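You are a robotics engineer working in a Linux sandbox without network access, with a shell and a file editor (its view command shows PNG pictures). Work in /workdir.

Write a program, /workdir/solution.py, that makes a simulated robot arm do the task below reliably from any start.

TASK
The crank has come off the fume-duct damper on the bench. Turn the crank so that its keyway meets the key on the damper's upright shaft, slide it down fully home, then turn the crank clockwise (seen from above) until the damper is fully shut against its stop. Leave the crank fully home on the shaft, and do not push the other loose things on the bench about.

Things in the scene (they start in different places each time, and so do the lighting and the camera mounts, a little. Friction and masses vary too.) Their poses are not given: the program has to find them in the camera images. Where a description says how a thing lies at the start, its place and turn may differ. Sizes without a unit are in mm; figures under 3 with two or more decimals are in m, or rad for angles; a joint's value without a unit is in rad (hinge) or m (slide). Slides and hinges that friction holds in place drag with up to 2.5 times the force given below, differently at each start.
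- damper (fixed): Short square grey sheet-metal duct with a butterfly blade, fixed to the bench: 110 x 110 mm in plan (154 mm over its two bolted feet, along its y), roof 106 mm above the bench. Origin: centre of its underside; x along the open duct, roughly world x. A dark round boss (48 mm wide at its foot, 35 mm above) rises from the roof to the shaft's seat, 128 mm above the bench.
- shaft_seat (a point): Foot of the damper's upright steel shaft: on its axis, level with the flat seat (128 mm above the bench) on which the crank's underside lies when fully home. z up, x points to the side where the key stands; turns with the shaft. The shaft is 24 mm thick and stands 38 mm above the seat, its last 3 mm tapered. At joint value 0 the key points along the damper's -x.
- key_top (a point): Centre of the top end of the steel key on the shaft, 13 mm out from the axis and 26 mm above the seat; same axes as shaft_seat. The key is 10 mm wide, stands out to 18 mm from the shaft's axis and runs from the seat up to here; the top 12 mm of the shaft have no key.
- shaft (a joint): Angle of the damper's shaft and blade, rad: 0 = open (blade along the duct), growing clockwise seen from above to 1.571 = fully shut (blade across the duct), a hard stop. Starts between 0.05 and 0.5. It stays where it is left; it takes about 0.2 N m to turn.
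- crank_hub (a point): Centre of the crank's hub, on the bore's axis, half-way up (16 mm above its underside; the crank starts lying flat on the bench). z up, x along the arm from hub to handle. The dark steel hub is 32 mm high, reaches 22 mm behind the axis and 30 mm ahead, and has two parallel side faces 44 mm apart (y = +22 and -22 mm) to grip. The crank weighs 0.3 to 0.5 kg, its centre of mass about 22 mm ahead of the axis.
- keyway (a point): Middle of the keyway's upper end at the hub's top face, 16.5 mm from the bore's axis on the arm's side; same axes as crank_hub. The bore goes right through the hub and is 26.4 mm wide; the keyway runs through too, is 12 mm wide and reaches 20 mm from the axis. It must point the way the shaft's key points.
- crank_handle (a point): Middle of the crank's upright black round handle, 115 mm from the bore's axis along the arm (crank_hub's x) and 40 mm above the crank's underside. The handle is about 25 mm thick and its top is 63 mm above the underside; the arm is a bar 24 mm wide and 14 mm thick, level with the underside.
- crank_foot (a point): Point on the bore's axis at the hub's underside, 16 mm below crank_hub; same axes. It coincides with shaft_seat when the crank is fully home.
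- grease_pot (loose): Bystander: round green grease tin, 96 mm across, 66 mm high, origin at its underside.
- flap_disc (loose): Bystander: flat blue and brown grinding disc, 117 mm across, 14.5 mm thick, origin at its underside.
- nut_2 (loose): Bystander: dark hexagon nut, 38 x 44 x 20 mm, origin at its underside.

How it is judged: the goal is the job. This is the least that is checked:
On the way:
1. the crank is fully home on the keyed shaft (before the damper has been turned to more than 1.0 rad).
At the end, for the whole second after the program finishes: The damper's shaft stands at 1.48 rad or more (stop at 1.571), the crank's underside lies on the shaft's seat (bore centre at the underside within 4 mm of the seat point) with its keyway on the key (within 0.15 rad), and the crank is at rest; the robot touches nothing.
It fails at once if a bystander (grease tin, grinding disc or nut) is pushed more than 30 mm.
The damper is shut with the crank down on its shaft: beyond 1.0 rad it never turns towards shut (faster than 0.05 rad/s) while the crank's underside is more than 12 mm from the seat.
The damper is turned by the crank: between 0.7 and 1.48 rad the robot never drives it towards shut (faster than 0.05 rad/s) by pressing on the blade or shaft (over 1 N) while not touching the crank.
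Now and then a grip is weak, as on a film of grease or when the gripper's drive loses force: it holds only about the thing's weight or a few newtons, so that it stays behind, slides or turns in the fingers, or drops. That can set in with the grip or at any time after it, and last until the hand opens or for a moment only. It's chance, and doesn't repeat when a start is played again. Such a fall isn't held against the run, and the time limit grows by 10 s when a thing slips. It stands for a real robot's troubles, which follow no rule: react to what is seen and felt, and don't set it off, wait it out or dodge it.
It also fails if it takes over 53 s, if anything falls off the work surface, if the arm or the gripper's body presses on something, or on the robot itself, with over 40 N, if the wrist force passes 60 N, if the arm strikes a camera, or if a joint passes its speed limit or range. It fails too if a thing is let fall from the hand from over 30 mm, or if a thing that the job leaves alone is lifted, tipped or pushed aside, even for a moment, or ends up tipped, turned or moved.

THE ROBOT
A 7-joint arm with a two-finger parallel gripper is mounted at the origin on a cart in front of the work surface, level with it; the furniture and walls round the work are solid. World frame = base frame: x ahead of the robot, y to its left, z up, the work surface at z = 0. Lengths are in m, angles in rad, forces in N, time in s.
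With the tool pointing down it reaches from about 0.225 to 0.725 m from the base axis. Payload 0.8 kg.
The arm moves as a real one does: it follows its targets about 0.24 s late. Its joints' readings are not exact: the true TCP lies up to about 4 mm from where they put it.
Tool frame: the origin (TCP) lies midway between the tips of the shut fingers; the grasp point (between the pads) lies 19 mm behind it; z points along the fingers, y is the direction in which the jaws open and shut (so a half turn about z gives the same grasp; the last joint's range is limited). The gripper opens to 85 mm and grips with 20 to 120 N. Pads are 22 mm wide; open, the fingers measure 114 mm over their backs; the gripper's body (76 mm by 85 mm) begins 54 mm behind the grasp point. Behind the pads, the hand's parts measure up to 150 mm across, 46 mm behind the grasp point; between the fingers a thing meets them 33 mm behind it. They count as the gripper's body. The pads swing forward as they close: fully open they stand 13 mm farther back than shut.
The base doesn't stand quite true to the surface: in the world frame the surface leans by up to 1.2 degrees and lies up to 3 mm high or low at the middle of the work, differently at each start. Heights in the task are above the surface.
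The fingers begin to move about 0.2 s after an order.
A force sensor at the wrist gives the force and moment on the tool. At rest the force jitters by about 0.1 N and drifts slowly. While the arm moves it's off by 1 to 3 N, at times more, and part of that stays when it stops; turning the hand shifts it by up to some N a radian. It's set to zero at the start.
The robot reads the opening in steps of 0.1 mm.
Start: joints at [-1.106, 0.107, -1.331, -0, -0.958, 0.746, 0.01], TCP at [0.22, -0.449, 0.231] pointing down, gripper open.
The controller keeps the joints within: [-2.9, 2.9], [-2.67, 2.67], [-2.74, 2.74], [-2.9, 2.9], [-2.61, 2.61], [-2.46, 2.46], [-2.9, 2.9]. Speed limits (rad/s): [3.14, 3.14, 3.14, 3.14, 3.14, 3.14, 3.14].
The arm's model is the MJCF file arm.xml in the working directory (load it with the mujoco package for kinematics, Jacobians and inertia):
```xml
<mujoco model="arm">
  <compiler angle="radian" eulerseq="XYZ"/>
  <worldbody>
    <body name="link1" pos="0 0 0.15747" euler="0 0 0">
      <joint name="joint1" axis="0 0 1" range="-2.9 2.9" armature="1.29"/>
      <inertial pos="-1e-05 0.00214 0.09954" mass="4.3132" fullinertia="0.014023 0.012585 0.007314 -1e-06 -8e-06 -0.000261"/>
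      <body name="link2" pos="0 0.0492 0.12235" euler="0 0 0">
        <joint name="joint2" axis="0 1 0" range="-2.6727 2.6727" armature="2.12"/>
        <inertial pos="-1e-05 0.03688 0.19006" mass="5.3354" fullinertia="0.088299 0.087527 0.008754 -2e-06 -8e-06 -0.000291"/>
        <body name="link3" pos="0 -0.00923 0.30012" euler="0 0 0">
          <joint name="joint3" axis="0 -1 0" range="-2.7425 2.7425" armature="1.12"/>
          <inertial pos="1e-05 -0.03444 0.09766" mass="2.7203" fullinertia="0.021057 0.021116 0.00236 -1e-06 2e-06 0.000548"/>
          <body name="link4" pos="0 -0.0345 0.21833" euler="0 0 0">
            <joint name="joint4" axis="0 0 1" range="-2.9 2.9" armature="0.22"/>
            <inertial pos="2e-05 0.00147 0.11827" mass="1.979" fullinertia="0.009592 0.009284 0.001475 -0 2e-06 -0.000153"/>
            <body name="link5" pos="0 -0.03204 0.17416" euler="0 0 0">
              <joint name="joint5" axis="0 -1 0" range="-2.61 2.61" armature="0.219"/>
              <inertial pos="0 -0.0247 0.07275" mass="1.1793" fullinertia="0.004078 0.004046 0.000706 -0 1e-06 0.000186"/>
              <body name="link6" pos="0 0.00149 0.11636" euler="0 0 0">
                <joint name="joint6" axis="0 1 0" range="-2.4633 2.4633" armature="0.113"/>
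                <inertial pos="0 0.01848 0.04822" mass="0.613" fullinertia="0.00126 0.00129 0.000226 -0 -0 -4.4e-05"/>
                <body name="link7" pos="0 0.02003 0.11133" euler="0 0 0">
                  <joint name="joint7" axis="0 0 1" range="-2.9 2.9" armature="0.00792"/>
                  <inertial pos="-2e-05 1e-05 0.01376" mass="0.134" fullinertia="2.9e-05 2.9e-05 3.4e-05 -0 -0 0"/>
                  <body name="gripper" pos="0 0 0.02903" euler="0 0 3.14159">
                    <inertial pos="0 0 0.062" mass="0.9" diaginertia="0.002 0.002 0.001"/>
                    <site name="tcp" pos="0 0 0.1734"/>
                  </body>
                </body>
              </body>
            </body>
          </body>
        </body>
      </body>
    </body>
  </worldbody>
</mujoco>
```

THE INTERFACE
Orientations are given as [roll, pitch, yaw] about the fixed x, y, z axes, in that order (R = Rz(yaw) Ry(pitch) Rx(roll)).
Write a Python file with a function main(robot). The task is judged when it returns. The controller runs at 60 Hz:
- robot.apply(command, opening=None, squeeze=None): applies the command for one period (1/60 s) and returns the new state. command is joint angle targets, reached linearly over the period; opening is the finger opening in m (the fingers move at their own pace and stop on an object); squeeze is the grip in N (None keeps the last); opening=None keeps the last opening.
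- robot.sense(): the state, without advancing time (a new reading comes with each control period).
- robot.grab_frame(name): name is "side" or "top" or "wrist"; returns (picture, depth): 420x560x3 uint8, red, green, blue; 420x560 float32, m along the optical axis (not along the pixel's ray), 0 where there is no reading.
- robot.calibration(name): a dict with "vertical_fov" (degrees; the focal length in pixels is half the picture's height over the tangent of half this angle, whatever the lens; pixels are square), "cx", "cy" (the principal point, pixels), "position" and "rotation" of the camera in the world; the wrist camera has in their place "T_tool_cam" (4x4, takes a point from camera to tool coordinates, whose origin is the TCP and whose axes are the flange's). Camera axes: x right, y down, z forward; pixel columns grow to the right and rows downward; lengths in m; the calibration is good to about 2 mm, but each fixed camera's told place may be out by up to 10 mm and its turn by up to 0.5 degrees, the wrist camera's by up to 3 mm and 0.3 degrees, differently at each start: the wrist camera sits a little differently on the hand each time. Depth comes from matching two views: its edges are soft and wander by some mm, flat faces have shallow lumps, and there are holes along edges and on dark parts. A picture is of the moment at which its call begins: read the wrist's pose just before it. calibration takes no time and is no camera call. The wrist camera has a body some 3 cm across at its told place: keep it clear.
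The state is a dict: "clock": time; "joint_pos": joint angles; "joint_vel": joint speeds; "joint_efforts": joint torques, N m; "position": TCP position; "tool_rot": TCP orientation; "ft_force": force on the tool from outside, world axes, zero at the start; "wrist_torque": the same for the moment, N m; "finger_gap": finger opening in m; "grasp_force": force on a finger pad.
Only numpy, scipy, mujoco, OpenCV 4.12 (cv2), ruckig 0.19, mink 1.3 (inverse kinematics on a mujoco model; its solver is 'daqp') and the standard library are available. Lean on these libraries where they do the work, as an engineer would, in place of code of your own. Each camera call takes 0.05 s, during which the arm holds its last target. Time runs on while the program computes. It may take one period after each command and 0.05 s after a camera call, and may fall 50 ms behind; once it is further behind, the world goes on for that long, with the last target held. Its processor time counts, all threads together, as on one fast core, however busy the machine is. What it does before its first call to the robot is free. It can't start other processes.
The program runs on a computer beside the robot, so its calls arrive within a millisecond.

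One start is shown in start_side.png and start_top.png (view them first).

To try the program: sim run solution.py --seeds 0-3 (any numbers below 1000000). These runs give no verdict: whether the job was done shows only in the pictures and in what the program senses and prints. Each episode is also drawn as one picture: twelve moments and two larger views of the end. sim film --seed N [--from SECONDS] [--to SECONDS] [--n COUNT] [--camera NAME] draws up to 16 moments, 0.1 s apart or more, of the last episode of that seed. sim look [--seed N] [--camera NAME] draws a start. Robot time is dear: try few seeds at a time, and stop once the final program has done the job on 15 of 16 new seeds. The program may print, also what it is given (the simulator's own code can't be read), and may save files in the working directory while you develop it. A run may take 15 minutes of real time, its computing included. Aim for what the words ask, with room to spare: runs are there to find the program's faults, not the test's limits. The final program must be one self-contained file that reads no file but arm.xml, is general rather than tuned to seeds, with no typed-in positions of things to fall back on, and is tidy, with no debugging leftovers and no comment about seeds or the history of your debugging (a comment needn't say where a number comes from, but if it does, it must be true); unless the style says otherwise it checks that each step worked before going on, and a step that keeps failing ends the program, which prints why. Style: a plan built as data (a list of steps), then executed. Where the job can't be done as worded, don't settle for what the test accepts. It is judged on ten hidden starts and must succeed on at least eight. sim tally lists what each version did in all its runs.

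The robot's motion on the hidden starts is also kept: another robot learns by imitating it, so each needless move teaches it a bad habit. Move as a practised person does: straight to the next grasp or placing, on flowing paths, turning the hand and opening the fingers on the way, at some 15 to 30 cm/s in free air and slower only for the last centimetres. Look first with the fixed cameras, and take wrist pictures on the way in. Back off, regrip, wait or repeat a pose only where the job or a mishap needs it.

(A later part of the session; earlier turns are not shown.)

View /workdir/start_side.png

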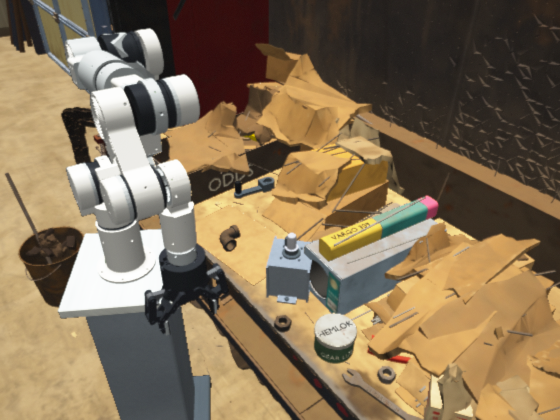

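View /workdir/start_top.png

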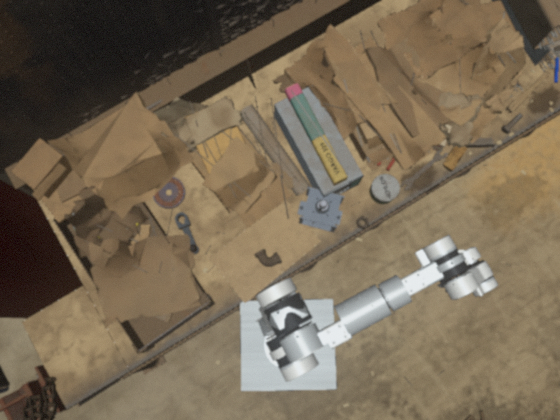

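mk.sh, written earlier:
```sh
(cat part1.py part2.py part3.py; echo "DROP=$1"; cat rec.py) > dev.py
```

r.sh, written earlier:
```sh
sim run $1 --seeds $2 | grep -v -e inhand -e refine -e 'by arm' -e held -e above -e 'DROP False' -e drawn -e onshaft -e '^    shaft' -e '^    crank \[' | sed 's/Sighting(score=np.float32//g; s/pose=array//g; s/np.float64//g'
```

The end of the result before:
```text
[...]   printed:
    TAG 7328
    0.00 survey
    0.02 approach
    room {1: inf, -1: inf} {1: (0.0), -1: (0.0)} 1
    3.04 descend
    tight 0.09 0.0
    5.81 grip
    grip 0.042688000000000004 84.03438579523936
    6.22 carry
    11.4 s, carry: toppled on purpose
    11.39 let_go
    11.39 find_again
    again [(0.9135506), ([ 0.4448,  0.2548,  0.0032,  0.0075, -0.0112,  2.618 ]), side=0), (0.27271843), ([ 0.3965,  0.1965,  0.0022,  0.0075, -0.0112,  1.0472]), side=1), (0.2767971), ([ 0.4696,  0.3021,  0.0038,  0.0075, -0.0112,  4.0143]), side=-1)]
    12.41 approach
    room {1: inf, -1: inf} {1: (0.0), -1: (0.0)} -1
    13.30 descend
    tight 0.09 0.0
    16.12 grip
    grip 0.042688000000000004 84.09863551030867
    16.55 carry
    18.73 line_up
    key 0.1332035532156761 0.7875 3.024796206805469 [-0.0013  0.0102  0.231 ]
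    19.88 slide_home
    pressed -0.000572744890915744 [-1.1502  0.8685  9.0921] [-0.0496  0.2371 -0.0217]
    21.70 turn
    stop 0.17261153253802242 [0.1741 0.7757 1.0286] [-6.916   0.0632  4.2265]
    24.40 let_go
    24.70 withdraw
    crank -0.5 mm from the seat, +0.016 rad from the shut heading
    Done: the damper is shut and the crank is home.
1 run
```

```bash
cd /workdir && (cat dev.py; sed 's/z=0.06/z=0.075/' top.py; echo "_roll=1.25") > dev6.py; sh r.sh dev6.py 69 | cut -c1-300; ls -t pics | head -1
```

```text
seed 69: stopped at 8.92 s: the arm or the gripper's body pressed on something with over 40 N (arm wrist2 on carton_heap_c0) (8.92 s, 0.12 s of it while the program computed)
  peaks (forces smoothed over 0.04 s; joint_speed as a share of its limit): {'wrist_N': 7.54, 'joint_speed': 0.52}
  printed:
    TAG 7328
    0.00 survey
    0.02 approach
    room {1: inf, -1: inf} {1: (0.0), -1: (0.0)} 1
    3.04 descend
    tight 0.09 0.0
    5.81 grip
    grip 0.042688000000000004 84.03438579523936
    6.22 carry
1 run
film_59_69.png
```

```bash
cd /workdir && (cat dev.py; sed 's/z=0.06/z=0.075/' top.py; echo "_roll=-1.25") > dev6.py; sh r.sh dev6.py 69 | cut -c1-300; ls -t pics | head -1
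```

```text
seed 69: stopped at 11.12 s: joint 7 passed its speed limit (11.12 s, 0.12 s of it while the program computed)
  peaks (forces smoothed over 0.04 s; joint_speed as a share of its limit): {'wrist_N': 7.54, 'joint_speed': 1.1}
  printed:
    TAG 7328
    0.00 survey
    0.02 approach
    room {1: inf, -1: inf} {1: (0.0), -1: (0.0)} 1
    3.04 descend
    tight 0.09 0.0
    5.81 grip
    grip 0.042688000000000004 84.03438579523936
    6.22 carry
1 run
film_60_69.png
```

```bash
cd /workdir && (cat dev.py; sed 's/z=0.06/z=0.075/; s/offset(g,z=0.14))/offset(g,z=0.14),turn_rate=0.4)/' top.py; echo "_roll=-1.25") > dev6.py; sh r.sh dev6.py 69 | cut -c1-300; ls -t pics | head -1
```

```text
seed 69: ran (30.22 s, 0.33 s of it while the program computed)
  peaks (forces smoothed over 0.04 s; joint_speed as a share of its limit): {'wrist_N': 8.74, 'joint_speed': 0.64}
  printed:
    TAG 7328
    0.00 survey
    0.02 approach
    room {1: inf, -1: inf} {1: (0.0), -1: (0.0)} 1
    3.04 descend
    tight 0.09 0.0
    5.81 grip
    grip 0.042688000000000004 84.03438579523936
    6.22 carry
    14.2 s, carry: toppled on purpose
    14.24 let_go
    14.24 find_again
    again [(0.9619157), ([ 0.4535,  0.2734,  0.0034,  0.0075, -0.0114,  2.2689]), side=0), (0.27926964), ([ 0.3871,  0.2356,  0.0024,  0.0075, -0.0114,  0.6981]), side=1), (0.26970482), ([ 0.4957,  0.3238,  0.0043,  0.0075, -0.0114,  3.8397]), side=-1)]
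    15.26 approach
    room {1: inf, -1: inf} {1: (0.0), -1: (0.0)} 1
    16.15 descend
    tight 0.09 0.0
    19.00 grip
    grip 0.042688000000000004 84.01924225967377
    19.43 carry
    21.78 line_up
    key 0.13257181135160806 0.8375 3.0241644649414017 [-0.0019  0.0103  0.2548]
    22.93 slide_home
    pressed -0.0007046438427187884 [-1.5077  0.2374  8.3462] [-0.0357  0.2286 -0.0183]
    24.77 turn
    stop 0.17191871380179613 [0.125  0.7863 1.0806] [-8.1296 -0.8101  3.9815]
    27.47 let_go
    27.77 withdraw
    crank -0.6 mm from the seat, +0.021 rad from the shut heading
    Done: the damper is shut and the crank is home.
1 run
film_61_69.png
```

```bash
cd /workdir && (cat dev.py; sed 's/z=0.06/z=0.085/; s/offset(g,z=0.14))/offset(g,z=0.14),turn_rate=0.4)/; s/turn_rate=0.8/turn_rate=0.5/; s/arm.opening=0.075; arm.wait(1.0)/arm.opening=0.06; arm.wait(0.6); arm.move(offset(arm.goal,z=0.05),speed=0.1); arm.run()/' top.py; echo "_roll=-1.5") > dev6.py; sh r.sh dev6.py 69 | cut -c1-300; ls -t pics | head -1
```

```text
seed 69: ran (33.47 s, 0.31 s of it while the program computed)
  peaks (forces smoothed over 0.04 s; joint_speed as a share of its limit): {'wrist_N': 8.8, 'joint_speed': 0.37}
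  printed:
    TAG 7328
    0.00 survey
    0.02 approach
    room {1: inf, -1: inf} {1: (0.0), -1: (0.0)} 1
    3.04 descend
    tight 0.09 0.0
    5.81 grip
    grip 0.042688000000000004 84.03438579523936
    6.22 carry
    17.5 s, carry: toppled on purpose
    17.46 let_go
    17.46 find_again
    again [(0.9873061), ([ 0.4637,  0.2836,  0.0036,  0.0072, -0.0119,  2.4435]), side=0), (0.28153488), ([ 0.4244,  0.2444,  0.0028,  0.0072, -0.0119,  1.0472]), side=1), (0.2637151), ([ 0.4053,  0.2574,  0.0027,  0.0072, -0.0119,  0.8727]), side=-1)]
    18.49 approach
    room {1: inf, -1: inf} {1: (0.0), -1: (0.0)} 1
    19.39 descend
    tight 0.09 0.0
    22.24 grip
    grip 0.042688000000000004 84.09101102035493
    22.68 carry
    25.06 line_up
    key 0.13455804883700745 0.9 3.0261507024268006 [-0.0014  0.0109  0.2548]
    26.21 slide_home
    pressed -0.0006164654094467092 [-1.8328  0.8306  9.0761] [-0.0311  0.2763 -0.0207]
    28.02 turn
    stop 0.17330634523319777 [0.1137 0.7466 1.0058] [-8.7002 -0.755   4.0678]
    30.73 let_go
    31.02 withdraw
    crank -0.3 mm from the seat, +0.030 rad from the shut heading
    Done: the damper is shut and the crank is home.
1 run
film_62_69.png
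```

```bash
cd /workdir && cat > top2.py <<'E'

def _topple(job):
    arm=job.arm; c=job.crank
    def hand(roll,z):
        piv=offset(c,0.004,0,z)
        T=matrix(piv)@matrix([0,0,0,roll,0,0])@matrix([0,0,-0.008,0,0,_t])
        return pose_of(T,c[5]+_t)
    arm.opening=0.075
    arm.move(hand(0.65*_s,0.12),turn_rate=0.8); arm.run(early=0)
    arm.move(hand(0.65*_s,0.022),speed=0.1); arm.run()
    arm.opening,arm.squeeze=0.0,80; arm.wait(0.9); print('gap',arm.gap)
    arm.move(hand(0.65*_s,0.05)); arm.run(early=0)
    arm.move(hand(-0.85*_s,0.05),turn_rate=0.7); arm.run(early=0)
    arm.move(hand(-0.85*_s,0.034),speed=0.05); arm.run()
    arm.opening=0.075; arm.wait(0.8)
    arm.move(hand(-0.85*_s,0.13)); arm.run(early=0)
    arm.move(hand(0,0.15),turn_rate=0.7); arm.run(early=0)
    raise StepFailed('lost','toppled on purpose')
_cy=Job.descend; _n=Counter()
def descend(job):
    _n['c']+=1
    return _topple(job) if _n['c']==1 else _cy(job)
PLAN[2]=descend
_t=np.pi/2; _s=-1
E
cat dev.py top2.py > dev6.py; sh r.sh dev6.py 69 | cut -c1-300; ls -t pics | head -1
```

```text
seed 69: stopped at 6.92 s: the force at the wrist passed 60 N (6.92 s, 0.12 s of it while the program computed)
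  peaks (forces smoothed over 0.04 s; joint_speed as a share of its limit): {'wrist_N': 64.47, 'joint_speed': 0.37}
  printed:
    TAG 7328
    0.00 survey
    0.02 approach
    room {1: inf, -1: inf} {1: (0.0), -1: (0.0)} 1
    3.04 descend
1 run
film_63_69.png
```

```bash
cd /workdir && mkdir -p old && cp part1.py part3.py old/ && python - <<'E'
def rep(a,b):
    global p
    assert p.count(a)==1,a
    p=p.replace(a,b)
def cut(a,b,new=''):
    global p
    i=p.index(a); j=p.index(b,i); p=p[:i]+new+p[j:]
p=open('part1.py').read()
cut('def crank_kernels','def find_crank(','''def crank_template(x, y):
    """Templates for the crank's hub, arm and handle."""
    x = x + CRANK_MIDDLE
    hub, handle, hole = hub_distance(x, y), np.hypot(x - HANDLE_X, y) - 0.012, np.hypot(x, y) - BORE
    arm = np.maximum(np.maximum(-x, x - HANDLE_X), abs(y) - 0.012)
    outside = np.minimum(np.minimum(hub, arm), handle)
    around, solid = (outside > 0.003) & (outside < 0.015), (hub < 0) & (hole > 0)
    return (0.5 * share(solid) - 0.4 * share(around & (x < 0.04)) - 0.1 * share(hole < -0.003),
            0.5 * share((arm < 0) & (x > 0.035) & (x < 0.1)) - 0.4 * share(around & (x > 0.04)),
            0.25 * (share(handle < 0) - share(solid)))


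''')
rep('slack, lie=UPRIGHT):\n    """The best sighting of a crank that is level with a guess and within `reach` of it.',
    'slack):\n    """The pose and score of the best match for an upright crank within `reach` of a guess.')
rep('    radius = 0.104\n','    radius, levels = 0.104, (HUB_TOP, ARM_TOP, HANDLE_TOP)\n')
p=p.replace('lie.heights','levels')
rep('return Sighting(0.0, guess, lie.side)','return guess, 0.0')
rep('lie.template','crank_template')
rep('return Sighting(score, offset(offset(middle, dx, dy, 0, turn), -CRANK_MIDDLE), lie.side)','return offset(offset(middle, dx, dy, 0, turn), -CRANK_MIDDLE), score')
rep('templates turn about','its template turns about')
open('part1.py','w').write(p)
p=open('part3.py').read()
rep("        self.handle_side = 0  # where a toppled crank's handle points\n",'')
rep('''            seen = find_crank(picture, guess, (reach, reach), 0.003, np.radians(turns), 0.008)
            crank = refine_crank(picture, seen.pose) if seen.score > 0.33 else None
            print('crank', crank, seen.score)  #DEV''','''            rough, score = find_crank(picture, guess, (reach, reach), 0.003, np.radians(turns), 0.008)
            crank = refine_crank(picture, rough) if score > 0.33 else None
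            print('crank', crank, score)  #DEV''')
rep('Update the pose of an upright crank;',"Update the crank's pose;")
cut('    def sight_from_above','    def judge_room','''    def sight_from_above(self, picture):
        """Find the crank in an overhead picture; False if it is not within the arm's reach."""
        crank, score = find_crank(picture, on_plane(self.bench, WORK_MIDDLE, 0, 0), WORK_REACH, 0.005, ALL_TURNS, 0.06)
        print('above', crank, score)  #DEV
        if score < 0.4 or not 0.24 < np.hypot(*crank[:2]) < 0.66:
            return False
        self.crank = crank
        self.crank[:2] += self.clutter.error
        return True

''')
rep('self.sight_from_above(self.overview, [UPRIGHT])','self.sight_from_above(self.overview)')
rep('self.sight_from_above(picture, LIES)','self.sight_from_above(picture)')
cut('        sightings = [find_crank','    def look_from_above','''        crank, score = find_crank(picture, below, (0.15, 0.15), 0.004, ALL_TURNS, 0.008)
        print('again', crank, score)  #DEV
        if score < 0.4:
            raise StepFailed("unseen", "the wrist camera shows no crank lying on its underside")
        self.crank = crank

''')
cut('    def tip_upright','    def put_back')
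rep('    "toppled": ([Job.tip_upright, Job.find_again], Job.approach),\n','')
rep('the crank is nowhere to be seen within reach','the overhead camera shows no crank on its underside within reach')
open('part3.py','w').write(p)
E
cat part1.py part2.py part3.py | grep -v '#DEV' > solution.py; awk 'length>120' solution.py; grep -n -e LIE -e Sighting -e box_dist -e UPRIGHT -e 'seed' solution.py; wc -l solution.py; sim run solution.py --seeds 100-103
```

```text
1094 solution.py
seed 100: ran (15.54 s, 0.09 s of it while the program computed)
  peaks (forces smoothed over 0.04 s; joint_speed as a share of its limit): {'wrist_N': 8.76, 'joint_speed': 0.33}
  printed:
    crank -0.4 mm from the seat, +0.028 rad from the shut heading
    Done: the damper is shut and the crank is home.
seed 101: ran (29.37 s, 0.09 s of it while the program computed)
  peaks (forces smoothed over 0.04 s; joint_speed as a share of its limit): {'wrist_N': 10.05, 'joint_speed': 0.48}
  printed:
    13.1 s, turn: the crank jammed before the damper was shut
    18.1 s, turn: the crank jammed before the damper was shut
    23.1 s, turn: the crank jammed before the damper was shut
    28.1 s, turn: the crank jammed before the damper was shut
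    Giving up: turn failed 4 times.
seed 102: ran (18.74 s, 0.09 s of it while the program computed)
  peaks (forces smoothed over 0.04 s; joint_speed as a share of its limit): {'wrist_N': 8.26, 'joint_speed': 0.43}
  printed:
    crank -0.7 mm from the seat, +0.032 rad from the shut heading
    Done: the damper is shut and the crank is home.
seed 103: ran (24.32 s, 0.09 s of it while the program computed)
  peaks (forces smoothed over 0.04 s; joint_speed as a share of its limit): {'wrist_N': 9.49, 'joint_speed': 0.51}
  printed:
    3.5 s, approach: there is no room for the hand beside the hub
    crank -0.1 mm from the seat, +0.048 rad from the shut heading
    Done: the damper is shut and the crank is home.
seed 100 drawn, picture: /workdir/pics/film_67_100.png
seed 101 drawn, picture: /workdir/pics/film_67_101.png
seed 102 drawn, picture: /workdir/pics/film_67_102.png
seed 103 drawn, picture: /workdir/pics/film_67_103.png
4 run
```

View /workdir/pics/film_67_101.png

```bash
cd /workdir && sh mk.sh False; sed -i 's/^MAX_FAILURES = 4/MAX_FAILURES = 1/' dev.py; sim run dev.py --seeds 101 | cut -c1-220
```

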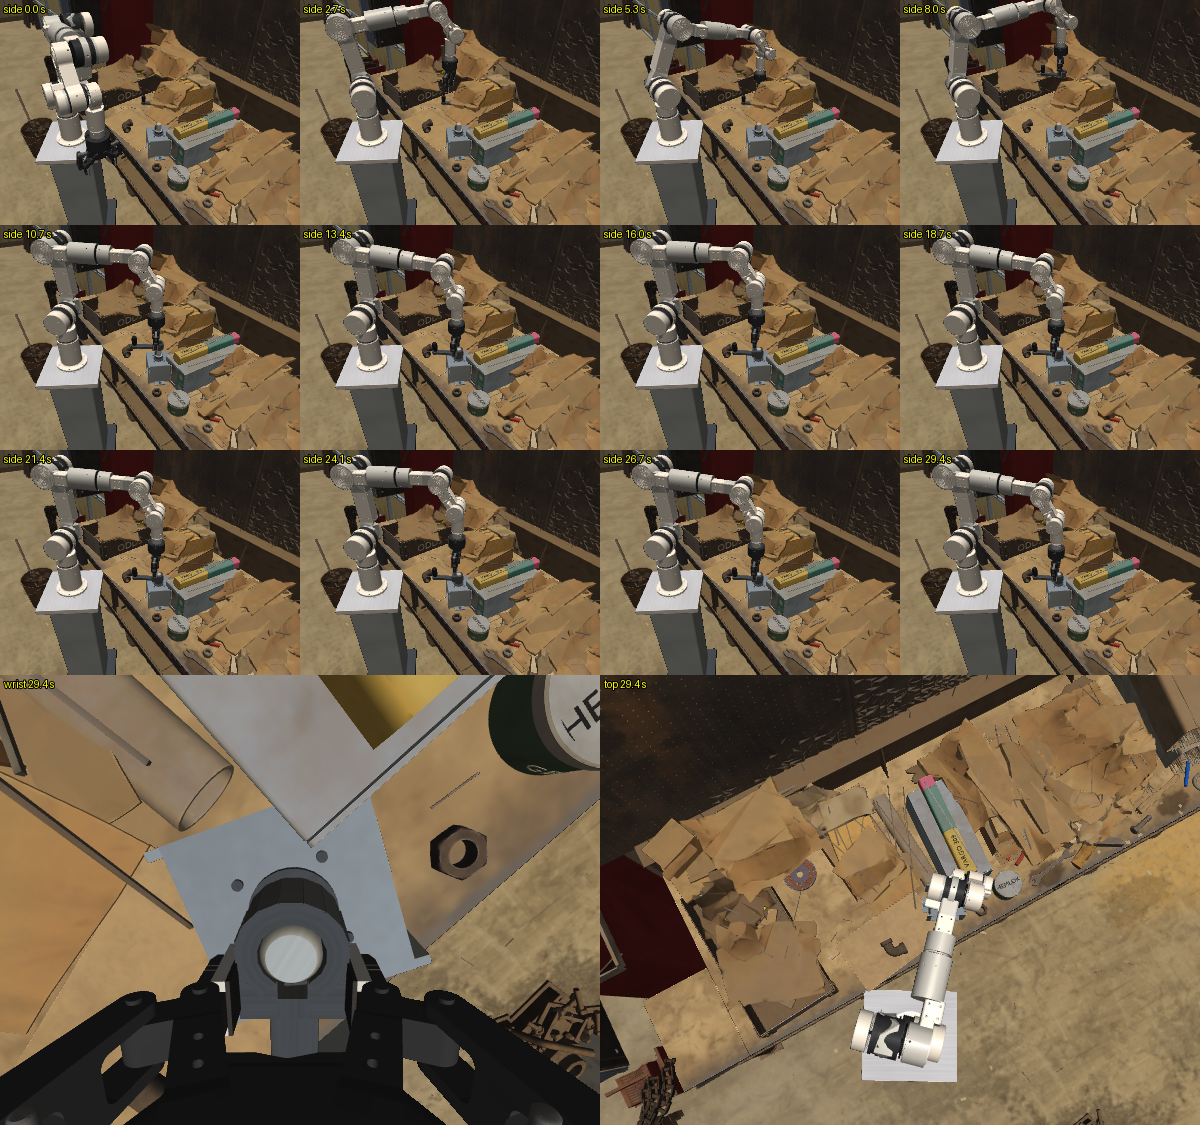

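```text
seed 101: ran (14.42 s, 0.12 s of it while the program computed)
  peaks (forces smoothed over 0.04 s; joint_speed as a share of its limit): {'wrist_N': 8.58, 'joint_speed': 0.3}
  printed:
    DROP False
    TAG 2622
    0.00 survey
    above [ 0.5042  0.2913 -0.0038 -0.0095 -0.0202  2.9671] 1.0455033
    0.02 approach
       refine [ 0.5112  0.2962 -0.0002 -0.0128 -0.0206  2.9671] [ 0.5112  0.2962 -0.0002 -0.0128 -0.0206  2.9671] 0.0
       by arm [ 0.3963  0.3144  0.0112 -0.0128 -0.0206  2.9671] [ 0.397   0.3184  0.0112 -0.0128 -0.0206  2.9525] 0.6 163
    crank [ 0.5102  0.2966 -0.0002 -0.0128 -0.0206  2.9525] 0.65986675
    room {1: np.float64(0.096), -1: inf} {1: np.float64(0.04), -1: np.float64(0.0)} 1
    3.23 descend
    tight 0.09 0.0
       refine [ 0.5073  0.2972 -0.0016 -0.0075 -0.0167  2.9525] [ 0.5081  0.2975 -0.0022 -0.0075 -0.0167  2.9314] 0.8369565217391305
    crank [ 0.5081  0.2975 -0.0022 -0.0075 -0.0167  2.9314] 1.0136201
    6.21 grip
    grip 0.042572 84.72889408003539
    6.62 carry
       inhand 0 0 0.92
    held [-0.0146  0.0003 -0.0048  0.0005  0.0306  0.0042]
    9.18 line_up
       inhand 0 0 0.92
    held [-0.0143  0.0002 -0.0048 -0.0037  0.0264  0.01  ]
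    shaft [ 0.452  -0.1097  0.003  -0.0019 -0.0237  0.    ] [ 0.4482 -0.1103  0.1294 -0.0019 -0.0237  0.    ] 1.0
    key 0.04753584965186525 0.7 3.0351285032416584 [-0.0018  0.0151  0.2517]
       inhand 0 0 0.95
    held [-0.0145  0.0001 -0.0048 -0.0068  0.0309  0.0058]
    10.29 slide_home
    pressed -0.0003221829411068633 [-1.7897  0.102   8.7484] [-0.0204  0.2286 -0.0294]
    12.09 turn
    stop -1.1544654644277133 [-0.8101  0.4505  1.1418] [-2.4346 -1.0726  6.6011]
    13.1 s, turn: the crank jammed before the damper was shut
    Giving up: turn failed 1 times.
seed 101 drawn, picture: /workdir/pics/film_68_101.png
1 run
```

```bash
cd /workdir && python show.py 2622 11.9 13.3 2; python show.py 2622; python show.py 7328 28 30.8 8 | head -30
```

View /workdir/pics/a.png

```text
11.91 [ 434.71 -108.57  136.01] cmd- [ 0.13  0.10 -6.83] yaw -0.113 j7 -0.125 e-0.000 F [-2.82 -2.91 -3.50] M [ 0.07 -0.06 -0.17] gap 42.6 85
11.94 [ 434.73 -108.58  134.94] cmd- [ 0.11  0.11 -6.01] yaw -0.113 j7 -0.125 e0.000 F [-3.18 -2.83 -3.67] M [ 0.07 -0.06 -0.18] gap 42.6 85
11.97 [ 434.74 -108.58  133.88] cmd- [ 0.11  0.11 -4.98] yaw -0.113 j7 -0.125 e0.000 F [-2.57 -3.07 -4.08] M [ 0.09 -0.04 -0.18] gap 42.6 85
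12.01 [ 434.82 -108.61  133.62] cmd- [ 0.03  0.14 -4.72] yaw -0.113 j7 -0.125 e-0.000 F [-3.86 -2.35 -2.21] M [ 0.14  0.12 -0.19] gap 42.6 85
12.04 [ 435.55 -108.88  133.52] cmd- [-0.70  0.42 -4.61] yaw -0.113 j7 -0.124 e-0.000 F [-2.99 -2.86  4.54] M [-0.01  0.10 -0.20] gap 42.6 86
12.07 [ 435.84 -108.95  133.52] cmd- [-1.00  0.48 -4.61] yaw -0.113 j7 -0.124 e-0.000 F [-4.11 -2.45  6.49] M [ 0.04  0.21 -0.20] gap 42.6 86
12.16 [ 435.99 -109.00  133.50] cmd- [-1.14  0.55  0.05] yaw -0.113 j7 -0.124 e0.001 F [-5.13 -2.22  8.02] M [ 0.07  0.35 -0.20] gap 42.6 86
12.19 [ 435.99 -109.00  133.50] cmd- [-1.14  0.61  0.14] yaw -0.113 j7 -0.124 e0.005 F [-5.04 -2.24  8.02] M [ 0.09  0.35 -0.21] gap 42.6 86
12.22 [ 435.98 -109.00  133.50] cmd- [-1.15  0.71  0.24] yaw -0.113 j7 -0.124 e0.013 F [-4.95 -2.11  8.01] M [ 0.08  0.35 -0.21] gap 42.6 86
12.26 [ 435.98 -109.00  133.50] cmd- [-1.15  0.85  0.33] yaw -0.113 j7 -0.124 e0.024 F [-4.96 -2.18  7.99] M [ 0.08  0.35 -0.21] gap 42.6 86
12.29 [ 435.99 -109.00  133.50] cmd- [-1.15  1.04  0.43] yaw -0.113 j7 -0.124 e0.038 F [-4.74 -2.41  7.77] M [ 0.08  0.32 -0.20] gap 42.6 86
12.32 [ 436.02 -108.99  133.50] cmd- [-1.16  1.27  0.53] yaw -0.115 j7 -0.122 e0.054 F [-4.25 -2.40  7.56] M [ 0.07  0.27 -0.18] gap 42.6 86
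12.36 [ 436.06 -108.99  133.51] cmd- [-1.15  1.54  0.61] yaw -0.118 j7 -0.119 e0.072 F [-3.53 -2.17  6.84] M [ 0.06  0.22 -0.16] gap 42.6 86
12.39 [ 436.08 -108.96  133.51] cmd- [-1.10  1.83  0.71] yaw -0.124 j7 -0.113 e0.092 F [-3.54 -1.92  6.20] M [ 0.07  0.19 -0.15] gap 42.6 86
12.43 [ 436.07 -108.90  133.52] cmd- [-0.99  2.13  0.78] yaw -0.132 j7 -0.105 e0.112 F [-3.67 -1.80  5.34] M [ 0.09  0.16 -0.13] gap 42.6 86
12.46 [ 436.06 -108.80  133.53] cmd- [-0.87  2.44  0.84] yaw -0.142 j7 -0.095 e0.133 F [-3.69 -1.95  5.58] M [ 0.08  0.15 -0.13] gap 42.6 86
12.49 [ 436.04 -108.66  133.53] cmd- [-0.72  2.72  0.91] yaw -0.155 j7 -0.082 e0.155 F [-3.93 -2.29  4.68] M [ 0.09  0.14 -0.15] gap 42.6 86
12.53 [ 436.04 -108.47  133.53] cmd- [-0.56  2.96  0.97] yaw -0.171 j7 -0.065 e0.173 F [-3.81 -2.09  4.19] M [ 0.07  0.13 -0.13] gap 42.6 86
12.56 [ 436.05 -108.24  133.53] cmd- [-0.40  3.15  1.02] yaw -0.189 j7 -0.046 e0.188 F [-3.43 -2.09  3.63] M [ 0.06  0.11 -0.14] gap 42.6 86
12.59 [ 436.07 -107.98  133.54] cmd- [-0.24  3.30  1.07] yaw -0.211 j7 -0.024 e0.200 F [-2.91 -2.47  3.53] M [ 0.02  0.10 -0.15] gap 42.6 86
12.62 [ 435.89 -107.91  133.52] cmd- [0.13 3.64 1.14] yaw -0.233 j7 -0.001 e0.211 F [-3.12 -3.43  3.30] M [-0.17  0.18 -0.10] gap 42.6 86
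12.66 [ 435.50 -107.84  133.51] cmd- [0.73 3.97 1.20] yaw -0.258 j7 0.024 e0.220 F [-3.66 -3.12  3.80] M [-0.30  0.24 -0.04] gap 42.6 86
12.69 [ 435.28 -107.67  133.49] cmd- [1.14 4.17 1.26] yaw -0.279 j7 0.046 e0.233 F [-4.80 -3.47  3.35] M [-0.46  0.27  0.25] gap 42.6 86
12.72 [ 435.34 -107.27  133.49] cmd- [1.29 4.10 1.31] yaw -0.308 j7 0.076 e0.238 F [-4.22 -3.40  3.55] M [-0.53  0.31  0.23] gap 42.6 86
12.76 [ 435.43 -106.84  133.50] cmd- [1.40 4.00 1.36] yaw -0.337 j7 0.106 e0.241 F [-4.18 -2.20  2.65] M [-0.50  0.29  0.25] gap 42.6 86
12.79 [ 435.33 -106.61  133.50] cmd- [1.71 4.07 1.40] yaw -0.357 j7 0.127 e0.254 F [-3.77 -3.53  2.26] M [-0.70  0.36  0.68] gap 42.6 86
12.82 [ 435.23 -106.41  133.50] cmd- [2.03 4.14 1.43] yaw -0.375 j7 0.146 e0.270 F [-4.50 -3.96  1.94] M [-0.80  0.39  1.23] gap 42.6 86
12.86 [ 435.16 -106.22  133.51] cmd- [2.04 3.82 1.42] yaw -0.391 j7 0.163 e-0.011 F [-5.33 -4.57  2.47] M [-0.92  0.44  1.86] gap 42.6 86
12.89 [ 435.11 -106.04  133.51] cmd- [2.00 3.44 1.41] yaw -0.405 j7 0.179 e-0.032 F [-5.19 -5.16  0.95] M [-1.02  0.49  2.47] gap 42.6 86
12.93 [ 435.09 -105.93  133.52] cmd- [1.88 3.05 1.40] yaw -0.413 j7 0.188 e-0.052 F [-5.10 -5.91  0.04] M [-1.13  0.51  2.58] gap 42.6 86
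12.96 [ 435.09 -105.89  133.52] cmd- [1.72 2.63 1.40] yaw -0.416 j7 0.191 e-0.072 F [-5.64 -6.59 -0.61] M [-1.20  0.53  2.56] gap 42.6 86
12.99 [ 435.09 -105.87  133.52] cmd- [1.55 2.21 1.40] yaw -0.415 j7 0.190 e-0.090 F [-5.34 -6.85 -1.21] M [-1.29  0.52  2.25] gap 42.6 86
13.03 [ 435.09 -105.90  133.52] cmd- [1.39 1.85 1.40] yaw -0.411 j7 0.186 e-0.102 F [-5.22 -6.56 -1.13] M [-1.26  0.52  1.78] gap 42.6 85
13.06 [ 435.10 -105.95  133.52] cmd- [1.26 1.59 1.40] yaw -0.404 j7 0.180 e-0.107 F [-5.21 -6.22 -0.85] M [-1.23  0.51  1.32] gap 42.6 85
13.09 [ 435.06 -106.03  133.51] cmd- [1.19 1.43 1.40] yaw -0.395 j7 0.170 e-0.103 F [-5.63 -7.00 -0.89] M [-1.24  0.52  0.92] gap 42.6 85
13.12 [ 435.03 -106.14  133.51] cmd- [1.13 1.35 1.41] yaw -0.385 j7 0.159 e-0.093 F [-4.82 -7.41 -1.57] M [-1.22  0.53  0.60] gap 42.6 85
```

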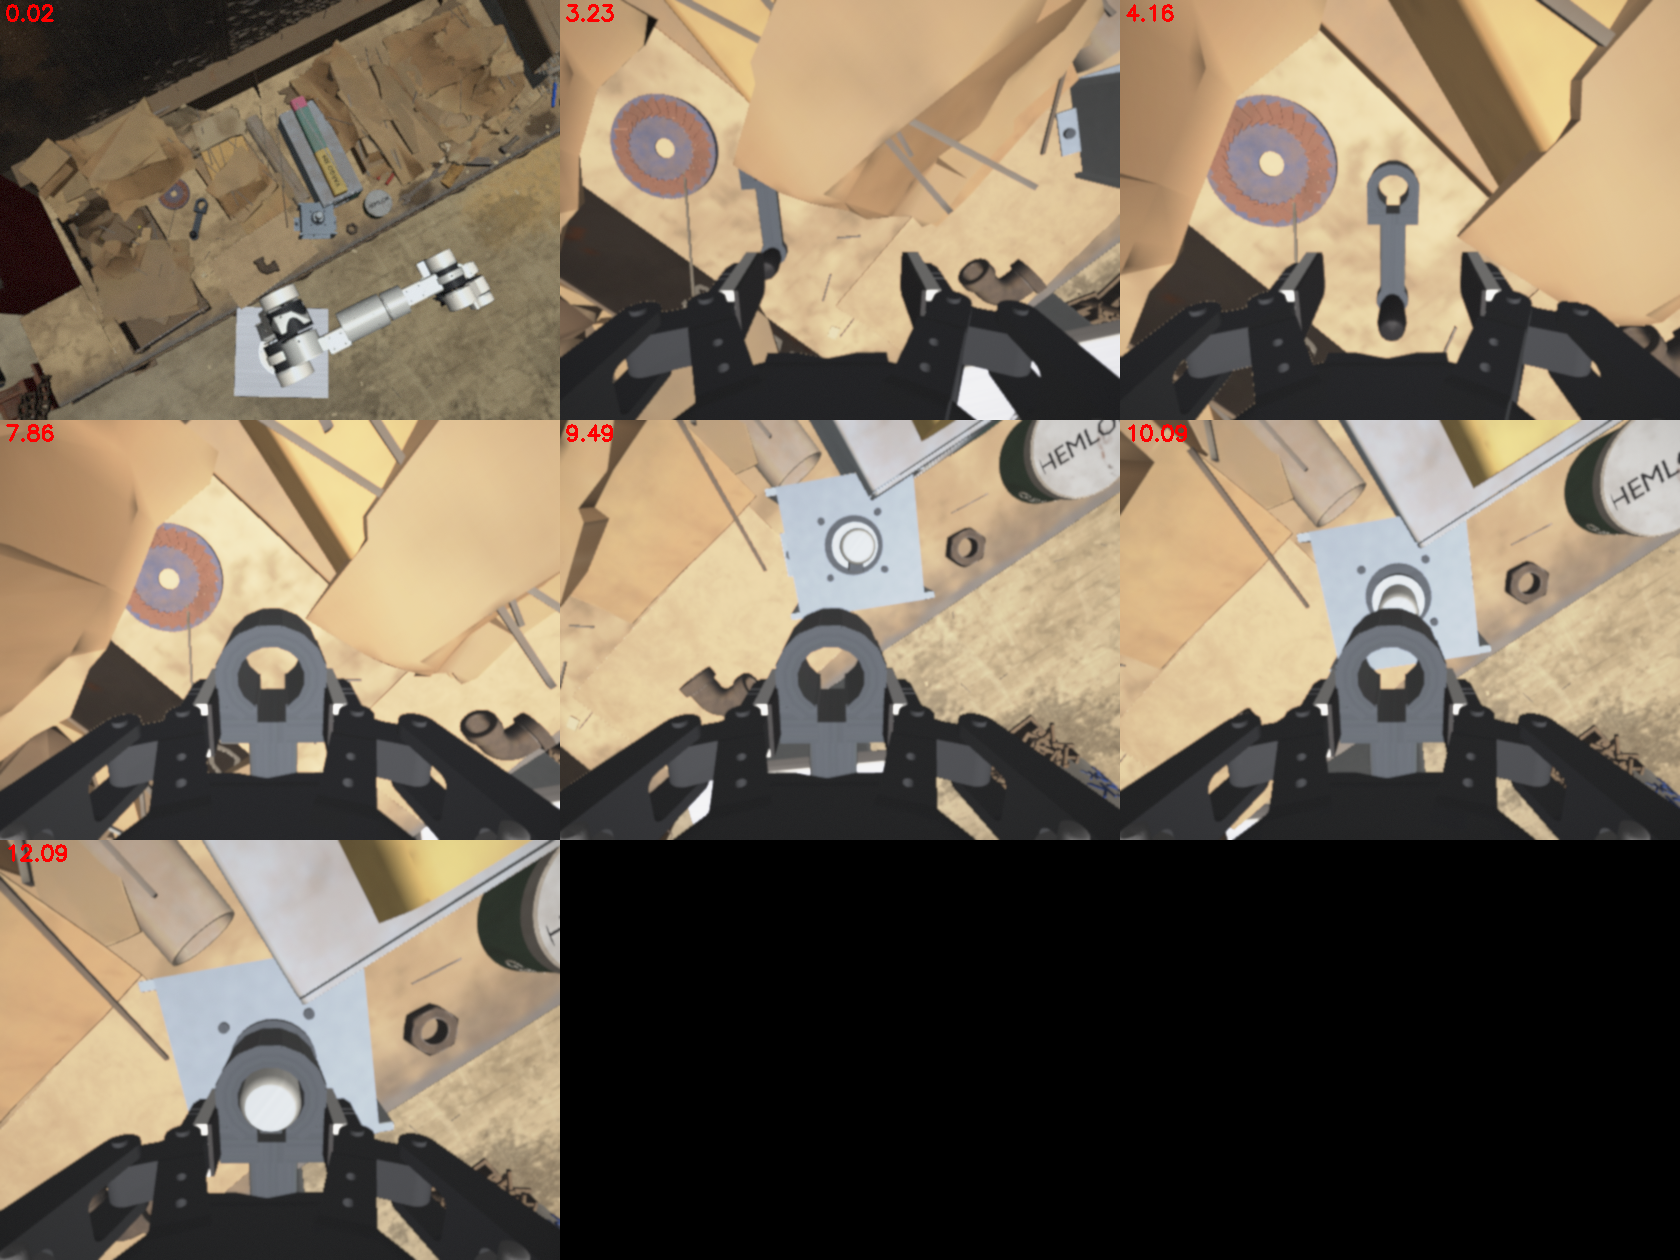

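```bash
cd /workdir && cat > t13.py <<'E'
exec(open('t11.py').read().split("if __name__")[0])
for fn in sorted(glob.glob('data/run_*.pkl'),key=os.path.getmtime):
    d=pickle.load(open(fn,'rb')); tp=[p for p in d['pics'] if p[0]=='top']
    P=pic(tp[0]); a=find_damper(P,on_plane(fit_bench(P.cloud(3)),WORK_MIDDLE,0,0),WORK_REACH,0.005,DAMPER_TURNS)
    for p in d['pics']:
        if p[0]=='wrist' and np.hypot(*(p[1]['position'][:2]-a[:2]))<0.09 and p[1]['position'][2]>0.19:
            W=pic(p); gg=on_plane(fit_bench(W.cloud(5)),a[:2],0,0)
            w=find_damper(W,gg,(0.04,0.04),0.003,DAMPER_TURNS)
            if w is None: continue
            s=fit_shaft(W,offset(w,z=SEAT))
            if s is None: continue
            roof,_=fit_outline(W,offset(s,z=ROOF-SEAT),ROOF_OUTLINE,(0.007,0.004,0.002))
            q=(W.cloud(1)-roof[:3])@matrix(roof)[:3,:3]; r=np.hypot(q[:,0],q[:,1])
            m=(q[:,2]>0.008)&(q[:,2]<0.06)&(r>0.03)&(q[:,0]>0.015)&(r<0.14)
            if m.sum()>50:
                k=np.argsort(r[m])[:20]; c=q[m][k].mean(0)
                print(fn[-8:-4],s[:2],'hd %.2f'%roof[5],'corner r %.0f mm, cw bearing %.2f, z %.0f'%(np.hypot(*c[:2])*1e3,-np.arctan2(c[1],c[0]),(c[2]+ROOF)*1e3),'world',place(roof,c)[:2])
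                if '2622' in fn:
                    x,y=grid(.09,.09,.0005); h=W.surface(roof,at_height(x,y,0.02))[...,2]
                    im=cv2.applyColorMap(np.nan_to_num(np.clip((h+.03)/0.09,0,1)*255).astype(np.uint8),cv2.COLORMAP_JET); cv2.circle(im,(180,180),104,(255,255,255),1)
                    cv2.imwrite('pics/a.png',cv2.resize(im[::-1,::-1],None,fx=2,fy=2))
            else: print(fn[-8:-4],s[:2],'none')
            break
E
python t13.py; sim look --seed 101 --camera side
```

```text
1824 [ 0.442 -0.019] hd 0.26 corner r 108 mm, cw bearing -0.48, z 146 world [0.523 0.054]
9136 [ 0.443 -0.125] hd -0.29 corner r 41 mm, cw bearing -0.18, z 122 world [ 0.484 -0.13 ]
6360 [ 0.437 -0.143] hd 0.16 corner r 49 mm, cw bearing -0.09, z 124 world [ 0.484 -0.131]
0400 [ 0.437 -0.135] hd 0.09 corner r 48 mm, cw bearing -0.01, z 127 world [ 0.486 -0.13 ]
8766 [ 0.429 -0.087] hd -0.14 corner r 67 mm, cw bearing 0.44, z 126 world [ 0.485 -0.124]
8837 [ 0.435 -0.037] hd 0.28 corner r 103 mm, cw bearing 1.29, z 123 world [ 0.49  -0.125]
4713 [ 0.429 -0.144] hd 0.02 corner r 54 mm, cw bearing -0.26, z 123 world [ 0.482 -0.129]
6133 [ 0.448 -0.099] hd 0.11 corner r 48 mm, cw bearing 0.76, z 125 world [ 0.486 -0.129]
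4852 [ 0.436 -0.026] hd -0.28 corner r 111 mm, cw bearing 0.77, z 126 world [ 0.494 -0.122]
1789 [ 0.444 -0.081] hd -0.16 corner r 67 mm, cw bearing 0.66, z 127 world [ 0.49  -0.129]
6081 [ 0.438 -0.103] hd 0.00 corner r 55 mm, cw bearing 0.47, z 125 world [ 0.486 -0.129]
1166 [ 0.449 -0.042] hd 0.27 corner r 95 mm, cw bearing 1.37, z 124 world [ 0.493 -0.127]
5327 [ 0.452 -0.117] hd -0.17 corner r 35 mm, cw bearing 0.11, z 125 world [ 0.485 -0.127]
9091 [ 0.442 -0.076] hd -0.30 corner r 65 mm, cw bearing 0.53, z 128 world [ 0.487 -0.126]
9937 [ 0.449 -0.163] hd 0.13 corner r 49 mm, cw bearing -0.29, z 124 world [ 0.494 -0.144]
4182 [ 0.445 -0.096] hd -0.11 corner r 53 mm, cw bearing 0.58, z 123 world [ 0.487 -0.13 ]
1898 [ 0.439 -0.034] hd -0.18 corner r 107 mm, cw bearing 0.85, z 130 world [ 0.495 -0.125]
7477 [ 0.443 -0.038] hd -0.08 corner r 96 mm, cw bearing 0.96, z 124 world [ 0.493 -0.121]
9298 [ 0.444 -0.043] hd 0.09 corner r 94 mm, cw bearing 1.12, z 129 world [ 0.493 -0.123]
5552 [ 0.435 -0.048] hd 0.12 corner r 93 mm, cw bearing 1.12, z 126 world [ 0.485 -0.126]
4021 [ 0.432 -0.029] hd -0.01 corner r 113 mm, cw bearing 0.98, z 130 world [ 0.494 -0.123]
9750 [ 0.43  -0.086] hd -0.17 corner r 71 mm, cw bearing 0.44, z 129 world [ 0.488 -0.127]
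9668 [ 0.444 -0.014] hd -0.00 corner r 102 mm, cw bearing -0.73, z 146 world [0.521 0.055]
6710 [ 0.451 -0.033] hd -0.17 corner r 109 mm, cw bearing -1.00, z 146 world [0.526 0.048]
8864 [ 0.43  -0.121] hd 0.27 corner r 57 mm, cw bearing 0.40, z 123 world [ 0.487 -0.13 ]
7753 [ 0.443 -0.017] hd 0.29 corner r 102 mm, cw bearing -0.51, z 145 world [0.515 0.056]
6589 [ 0.44  -0.049] hd -0.13 corner r 86 mm, cw bearing 0.88, z 126 world [ 0.487 -0.122]
6611 [ 0.439 -0.037] hd 0.07 corner r 100 mm, cw bearing 1.12, z 124 world [ 0.49  -0.124]
9519 [ 0.436 -0.149] hd -0.13 corner r 50 mm, cw bearing -0.42, z 124 world [ 0.483 -0.135]
8385 [ 0.453 -0.061] hd 0.07 corner r 72 mm, cw bearing -0.41, z 131 world [ 0.517 -0.029]
2622 [ 0.448 -0.11 ] hd 0.05 corner r 38 mm, cw bearing 0.55, z 125 world [ 0.482 -0.129]
picture: /workdir/pics/look_44.png
```

```bash
cd /workdir && cat > t14.py <<'E'
import pickle,numpy as np
np.set_printoptions(precision=2,suppress=True,linewidth=250)
for tag,hd in (('5327',-.17),('6133',.11),('9136',-.29),('4182',-.11),('2622',.05)):
    d=pickle.load(open('data/run_%s.pkl'%tag,'rb'))
    L=[l[2] for l in d['log'] if l[2]['grasp_force']>50 and abs(l[2]['position'][2]-0.133)<0.008 and l[2]['position'][1]<0]
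    a=np.array([hd-s['tool_rot'][2] for s in L]); m=np.array([s['wrist_torque'][2] for s in L]); m-=m[0]
    print(tag,'start %.2f'%a[0],[('%.1f:%.2f'%(x,m[abs(a-x)<.05].max())) for x in np.arange(0.1,1.7,.1) if (abs(a-x)<.05).any()])
E
python t14.py
```

```text
Traceback (most recent call last):
  File "/workdir/t14.py", line 6, in <module>
    a=np.array([hd-s['tool_rot'][2] for s in L]); m=np.array([s['wrist_torque'][2] for s in L]); m-=m[0]
                                                                                                    ~^^^
IndexError: index 0 is out of bounds for axis 0 with size 0
```

```bash
cd /workdir && sed -i 's/^    a=np.array/    if not L: print(tag,"no turn recorded"); continue\n    a=np.array/' t14.py && python t14.py; ls -la --time-style=full-iso data | grep -e 5327 -e 6133 -e 9091 -e 1166
```

```text
5327 no turn recorded
6133 start 0.06 ['0.1:0.04', '0.2:0.30', '0.3:0.30', '0.4:0.29', '0.5:0.30', '0.6:0.28', '0.7:0.29', '0.8:0.29', '0.9:0.30', '1.0:0.30', '1.1:0.31', '1.2:0.32', '1.3:0.32', '1.4:0.33', '1.5:0.32', '1.6:0.32']
9136 start 0.46 ['0.5:0.36', '0.6:0.39', '0.7:0.40', '0.8:0.40', '0.9:0.40', '1.0:0.40', '1.1:0.41', '1.2:0.41', '1.3:0.41', '1.4:0.41', '1.5:0.41', '1.6:0.41']
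4182 no turn recorded
2622 start 0.16 ['0.2:0.06', '0.3:0.44', '0.4:2.38', '0.5:2.80']
-rw-r--r-- 1 agent agent 18864630 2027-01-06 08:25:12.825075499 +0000 run_1166.pkl
-rw-r--r-- 1 agent agent 28828165 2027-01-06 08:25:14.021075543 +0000 run_5327.pkl
-rw-r--r-- 1 agent agent 15382887 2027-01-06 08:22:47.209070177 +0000 run_6133.pkl
-rw-r--r-- 1 agent agent 25641438 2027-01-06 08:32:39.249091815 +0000 run_7477.pkl
-rw-r--r-- 1 agent agent 17216762 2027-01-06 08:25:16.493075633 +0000 run_9091.pkl
-rw-r--r-- 1 agent agent 30773582 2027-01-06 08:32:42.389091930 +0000 run_9298.pkl
```

```bash
cd /workdir && python - <<'E'
def rep(a,b):
    global p
    assert p.count(a)==1,a
    p=p.replace(a,b)
p=open('part3.py').read()
rep('''            raise StepFailed("lost", "the crank jammed before the damper was shut")''',
'''            raise StepFailed("blocked", f"something blocks the damper {-past:.2f} rad short of shut")''')
i=p.index('\n\nPLAN = ')
p=p[:i]+'''
    def stand_down(self):
        """On giving up: leave a crank that is on the shaft there, rise clear, and come to rest."""
        arm = self.arm
        arm.watch = None
        if self.on_shaft:
            self.let_go()
            arm.move(raised(arm.goal, max(arm.goal[2], self.seat[2] + 0.08)), speed=0.2, ramp=0.4)
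        arm.run()


PLAN = [Job.survey, Job.approach, Job.descend, Job.grip, Job.carry,
        Job.line_up, Job.slide_home, Job.turn, Job.let_go, Job.withdraw]

# For each mishap: the steps that put it right, the step at which the plan goes on, and
# after how many failures of one step the program gives up.
REMEDIES = {
    "unsurveyed": ([], Job.survey, 4),
    "weak": ([Job.let_go, Job.settle], Job.grip, 4),
    "lost": ([Job.let_go, Job.find_again], Job.approach, 4),
    "cramped": ([Job.draw_out], Job.approach, 4),
    "unseen": ([Job.look_from_above, Job.find_again], Job.approach, 3),
    "askew": ([Job.put_back, Job.let_go, Job.find_again], Job.approach, 4),
    "missed": ([Job.back_off], Job.line_up, 4),
    "blocked": ([], Job.turn, 2),
}


def main(robot):
    job, steps, failures = Job(robot), list(PLAN), Counter()
    while steps:
        step = steps.pop(0)
        print('%.2f' % job.arm.state['clock'], step.__name__)  #DEV
        try:
            step(job)
        except StepFailed as failure:
            job.arm.brake()
            print(f"{job.arm.state['clock']:.1f} s, {step.__name__}: {failure}")
            remedy, resume, limit = REMEDIES[failure.mishap]
            failures[step, failure.mishap] += 1
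            if failures[step, failure.mishap] == limit:
                print(f"Giving up after {limit} tries: {failure}.")
                job.stand_down()
                return
            steps = remedy + PLAN[PLAN.index(resume):]
    print("Done: the damper is shut and the crank is home.")
'''
open('part3.py','w').write(p)
E
cat part1.py part2.py part3.py | grep -v '#DEV' > solution.py; sim run solution.py --seeds 104-111 | grep -v drawn
```

```text
seed 104: ran (16.7 s, 0.1 s of it while the program computed)
  peaks (forces smoothed over 0.04 s; joint_speed as a share of its limit): {'wrist_N': 8.97, 'joint_speed': 0.32}
  printed:
    crank -0.4 mm from the seat, +0.063 rad from the shut heading
    Done: the damper is shut and the crank is home.
seed 105: ran (16.28 s, 0.1 s of it while the program computed)
  peaks (forces smoothed over 0.04 s; joint_speed as a share of its limit): {'wrist_N': 8.47, 'joint_speed': 0.32}
  printed:
    crank -0.1 mm from the seat, +0.044 rad from the shut heading
    Done: the damper is shut and the crank is home.
seed 106: ran (17.19 s, 0.09 s of it while the program computed)
  peaks (forces smoothed over 0.04 s; joint_speed as a share of its limit): {'wrist_N': 8.34, 'joint_speed': 0.59}
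  printed:
    crank -0.5 mm from the seat, -0.011 rad from the shut heading
    Done: the damper is shut and the crank is home.
seed 107: ran (15.64 s, 0.09 s of it while the program computed)
  peaks (forces smoothed over 0.04 s; joint_speed as a share of its limit): {'wrist_N': 7.36, 'joint_speed': 0.46}
  printed:
    crank +0.7 mm from the seat, +0.014 rad from the shut heading
    Done: the damper is shut and the crank is home.
seed 108: ran (17.36 s, 0.07 s of it while the program computed)
  peaks (forces smoothed over 0.04 s; joint_speed as a share of its limit): {'wrist_N': 7.39, 'joint_speed': 0.33}
  printed:
    crank -0.4 mm from the seat, +0.004 rad from the shut heading
    Done: the damper is shut and the crank is home.
seed 109: ran (30.24 s, 0.09 s of it while the program computed)
  peaks (forces smoothed over 0.04 s; joint_speed as a share of its limit): {'wrist_N': 23.31, 'joint_speed': 0.67}
  printed:
    4.8 s, descend: the hand met something on its way down
    6.7 s, approach: there is no room for the hand beside the hub
    crank +0.5 mm from the seat, +0.051 rad from the shut heading
    Done: the damper is shut and the crank is home.
seed 110: ran (16.56 s, 0.11 s of it while the program computed)
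  peaks (forces smoothed over 0.04 s; joint_speed as a share of its limit): {'wrist_N': 8.28, 'joint_speed': 0.32}
  printed:
    crank -0.8 mm from the seat, +0.019 rad from the shut heading
    Done: the damper is shut and the crank is home.
seed 111: ran (16.7 s, 0.1 s of it while the program computed)
  peaks (forces smoothed over 0.04 s; joint_speed as a share of its limit): {'wrist_N': 9.5, 'joint_speed': 0.32}
  printed:
    crank -0.2 mm from the seat, +0.011 rad from the shut heading
    Done: the damper is shut and the crank is home.
8 run
```

View /workdir/pics/film_69_109.png

```bash
cd /workdir && ls -t pics | head -3; sim run solution.py --seeds 112-119 | grep -v drawn
```

```text
The path /workdir/pics/film_69_109.png does not exist. Please provide a valid path.
```

```text
film_76_111.png
film_76_110.png
film_76_109.png
seed 112: ran (15.92 s, 0.11 s of it while the program computed)
  peaks (forces smoothed over 0.04 s; joint_speed as a share of its limit): {'wrist_N': 8.39, 'joint_speed': 0.33}
  printed:
    crank -0.3 mm from the seat, +0.023 rad from the shut heading
    Done: the damper is shut and the crank is home.
seed 113: ran (27.55 s, 0.1 s of it while the program computed)
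  peaks (forces smoothed over 0.04 s; joint_speed as a share of its limit): {'wrist_N': 9.76, 'joint_speed': 0.5}
  printed:
    3.5 s, approach: there is no room for the hand beside the hub
    crank -0.7 mm from the seat, +0.017 rad from the shut heading
    Done: the damper is shut and the crank is home.
seed 114: ran (17.14 s, 0.09 s of it while the program computed)
  peaks (forces smoothed over 0.04 s; joint_speed as a share of its limit): {'wrist_N': 8.95, 'joint_speed': 0.57}
  printed:
    crank -0.5 mm from the seat, +0.028 rad from the shut heading
    Done: the damper is shut and the crank is home.
seed 115: ran (10.72 s, 0.1 s of it while the program computed)
  peaks (forces smoothed over 0.04 s; joint_speed as a share of its limit): {'wrist_N': 0.78, 'joint_speed': 0.43}
  printed:
    2.3 s, approach: the crank is not where it was expected
    3.4 s, find_again: the wrist camera shows no crank lying on its underside
    6.0 s, look_from_above: the overhead camera shows no crank on its underside within reach
    7.4 s, look_from_above: the overhead camera shows no crank on its underside within reach
    8.9 s, look_from_above: the overhead camera shows no crank on its underside within reach
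    Giving up after 3 tries: the overhead camera shows no crank on its underside within reach.
seed 116: ran (16.57 s, 0.09 s of it while the program computed)
  peaks (forces smoothed over 0.04 s; joint_speed as a share of its limit): {'wrist_N': 8.32, 'joint_speed': 0.38}
  printed:
    crank -0.9 mm from the seat, +0.031 rad from the shut heading
    Done: the damper is shut and the crank is home.
seed 117: ran (15.95 s, 0.08 s of it while the program computed)
  peaks (forces smoothed over 0.04 s; joint_speed as a share of its limit): {'wrist_N': 9.13, 'joint_speed': 0.36}
  printed:
    crank -0.3 mm from the seat, +0.018 rad from the shut heading
    Done: the damper is shut and the crank is home.
seed 118: ran (15.43 s, 0.1 s of it while the program computed)
  peaks (forces smoothed over 0.04 s; joint_speed as a share of its limit): {'wrist_N': 7.94, 'joint_speed': 0.32}
  printed:
    crank -0.1 mm from the seat, +0.040 rad from the shut heading
    Done: the damper is shut and the crank is home.
seed 119: ran (15.39 s, 0.09 s of it while the program computed)
  peaks (forces smoothed over 0.04 s; joint_speed as a share of its limit): {'wrist_N': 9.09, 'joint_speed': 0.32}
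  printed:
    crank -0.2 mm from the seat, +0.071 rad from the shut heading
    Done: the damper is shut and the crank is home.
8 run
```

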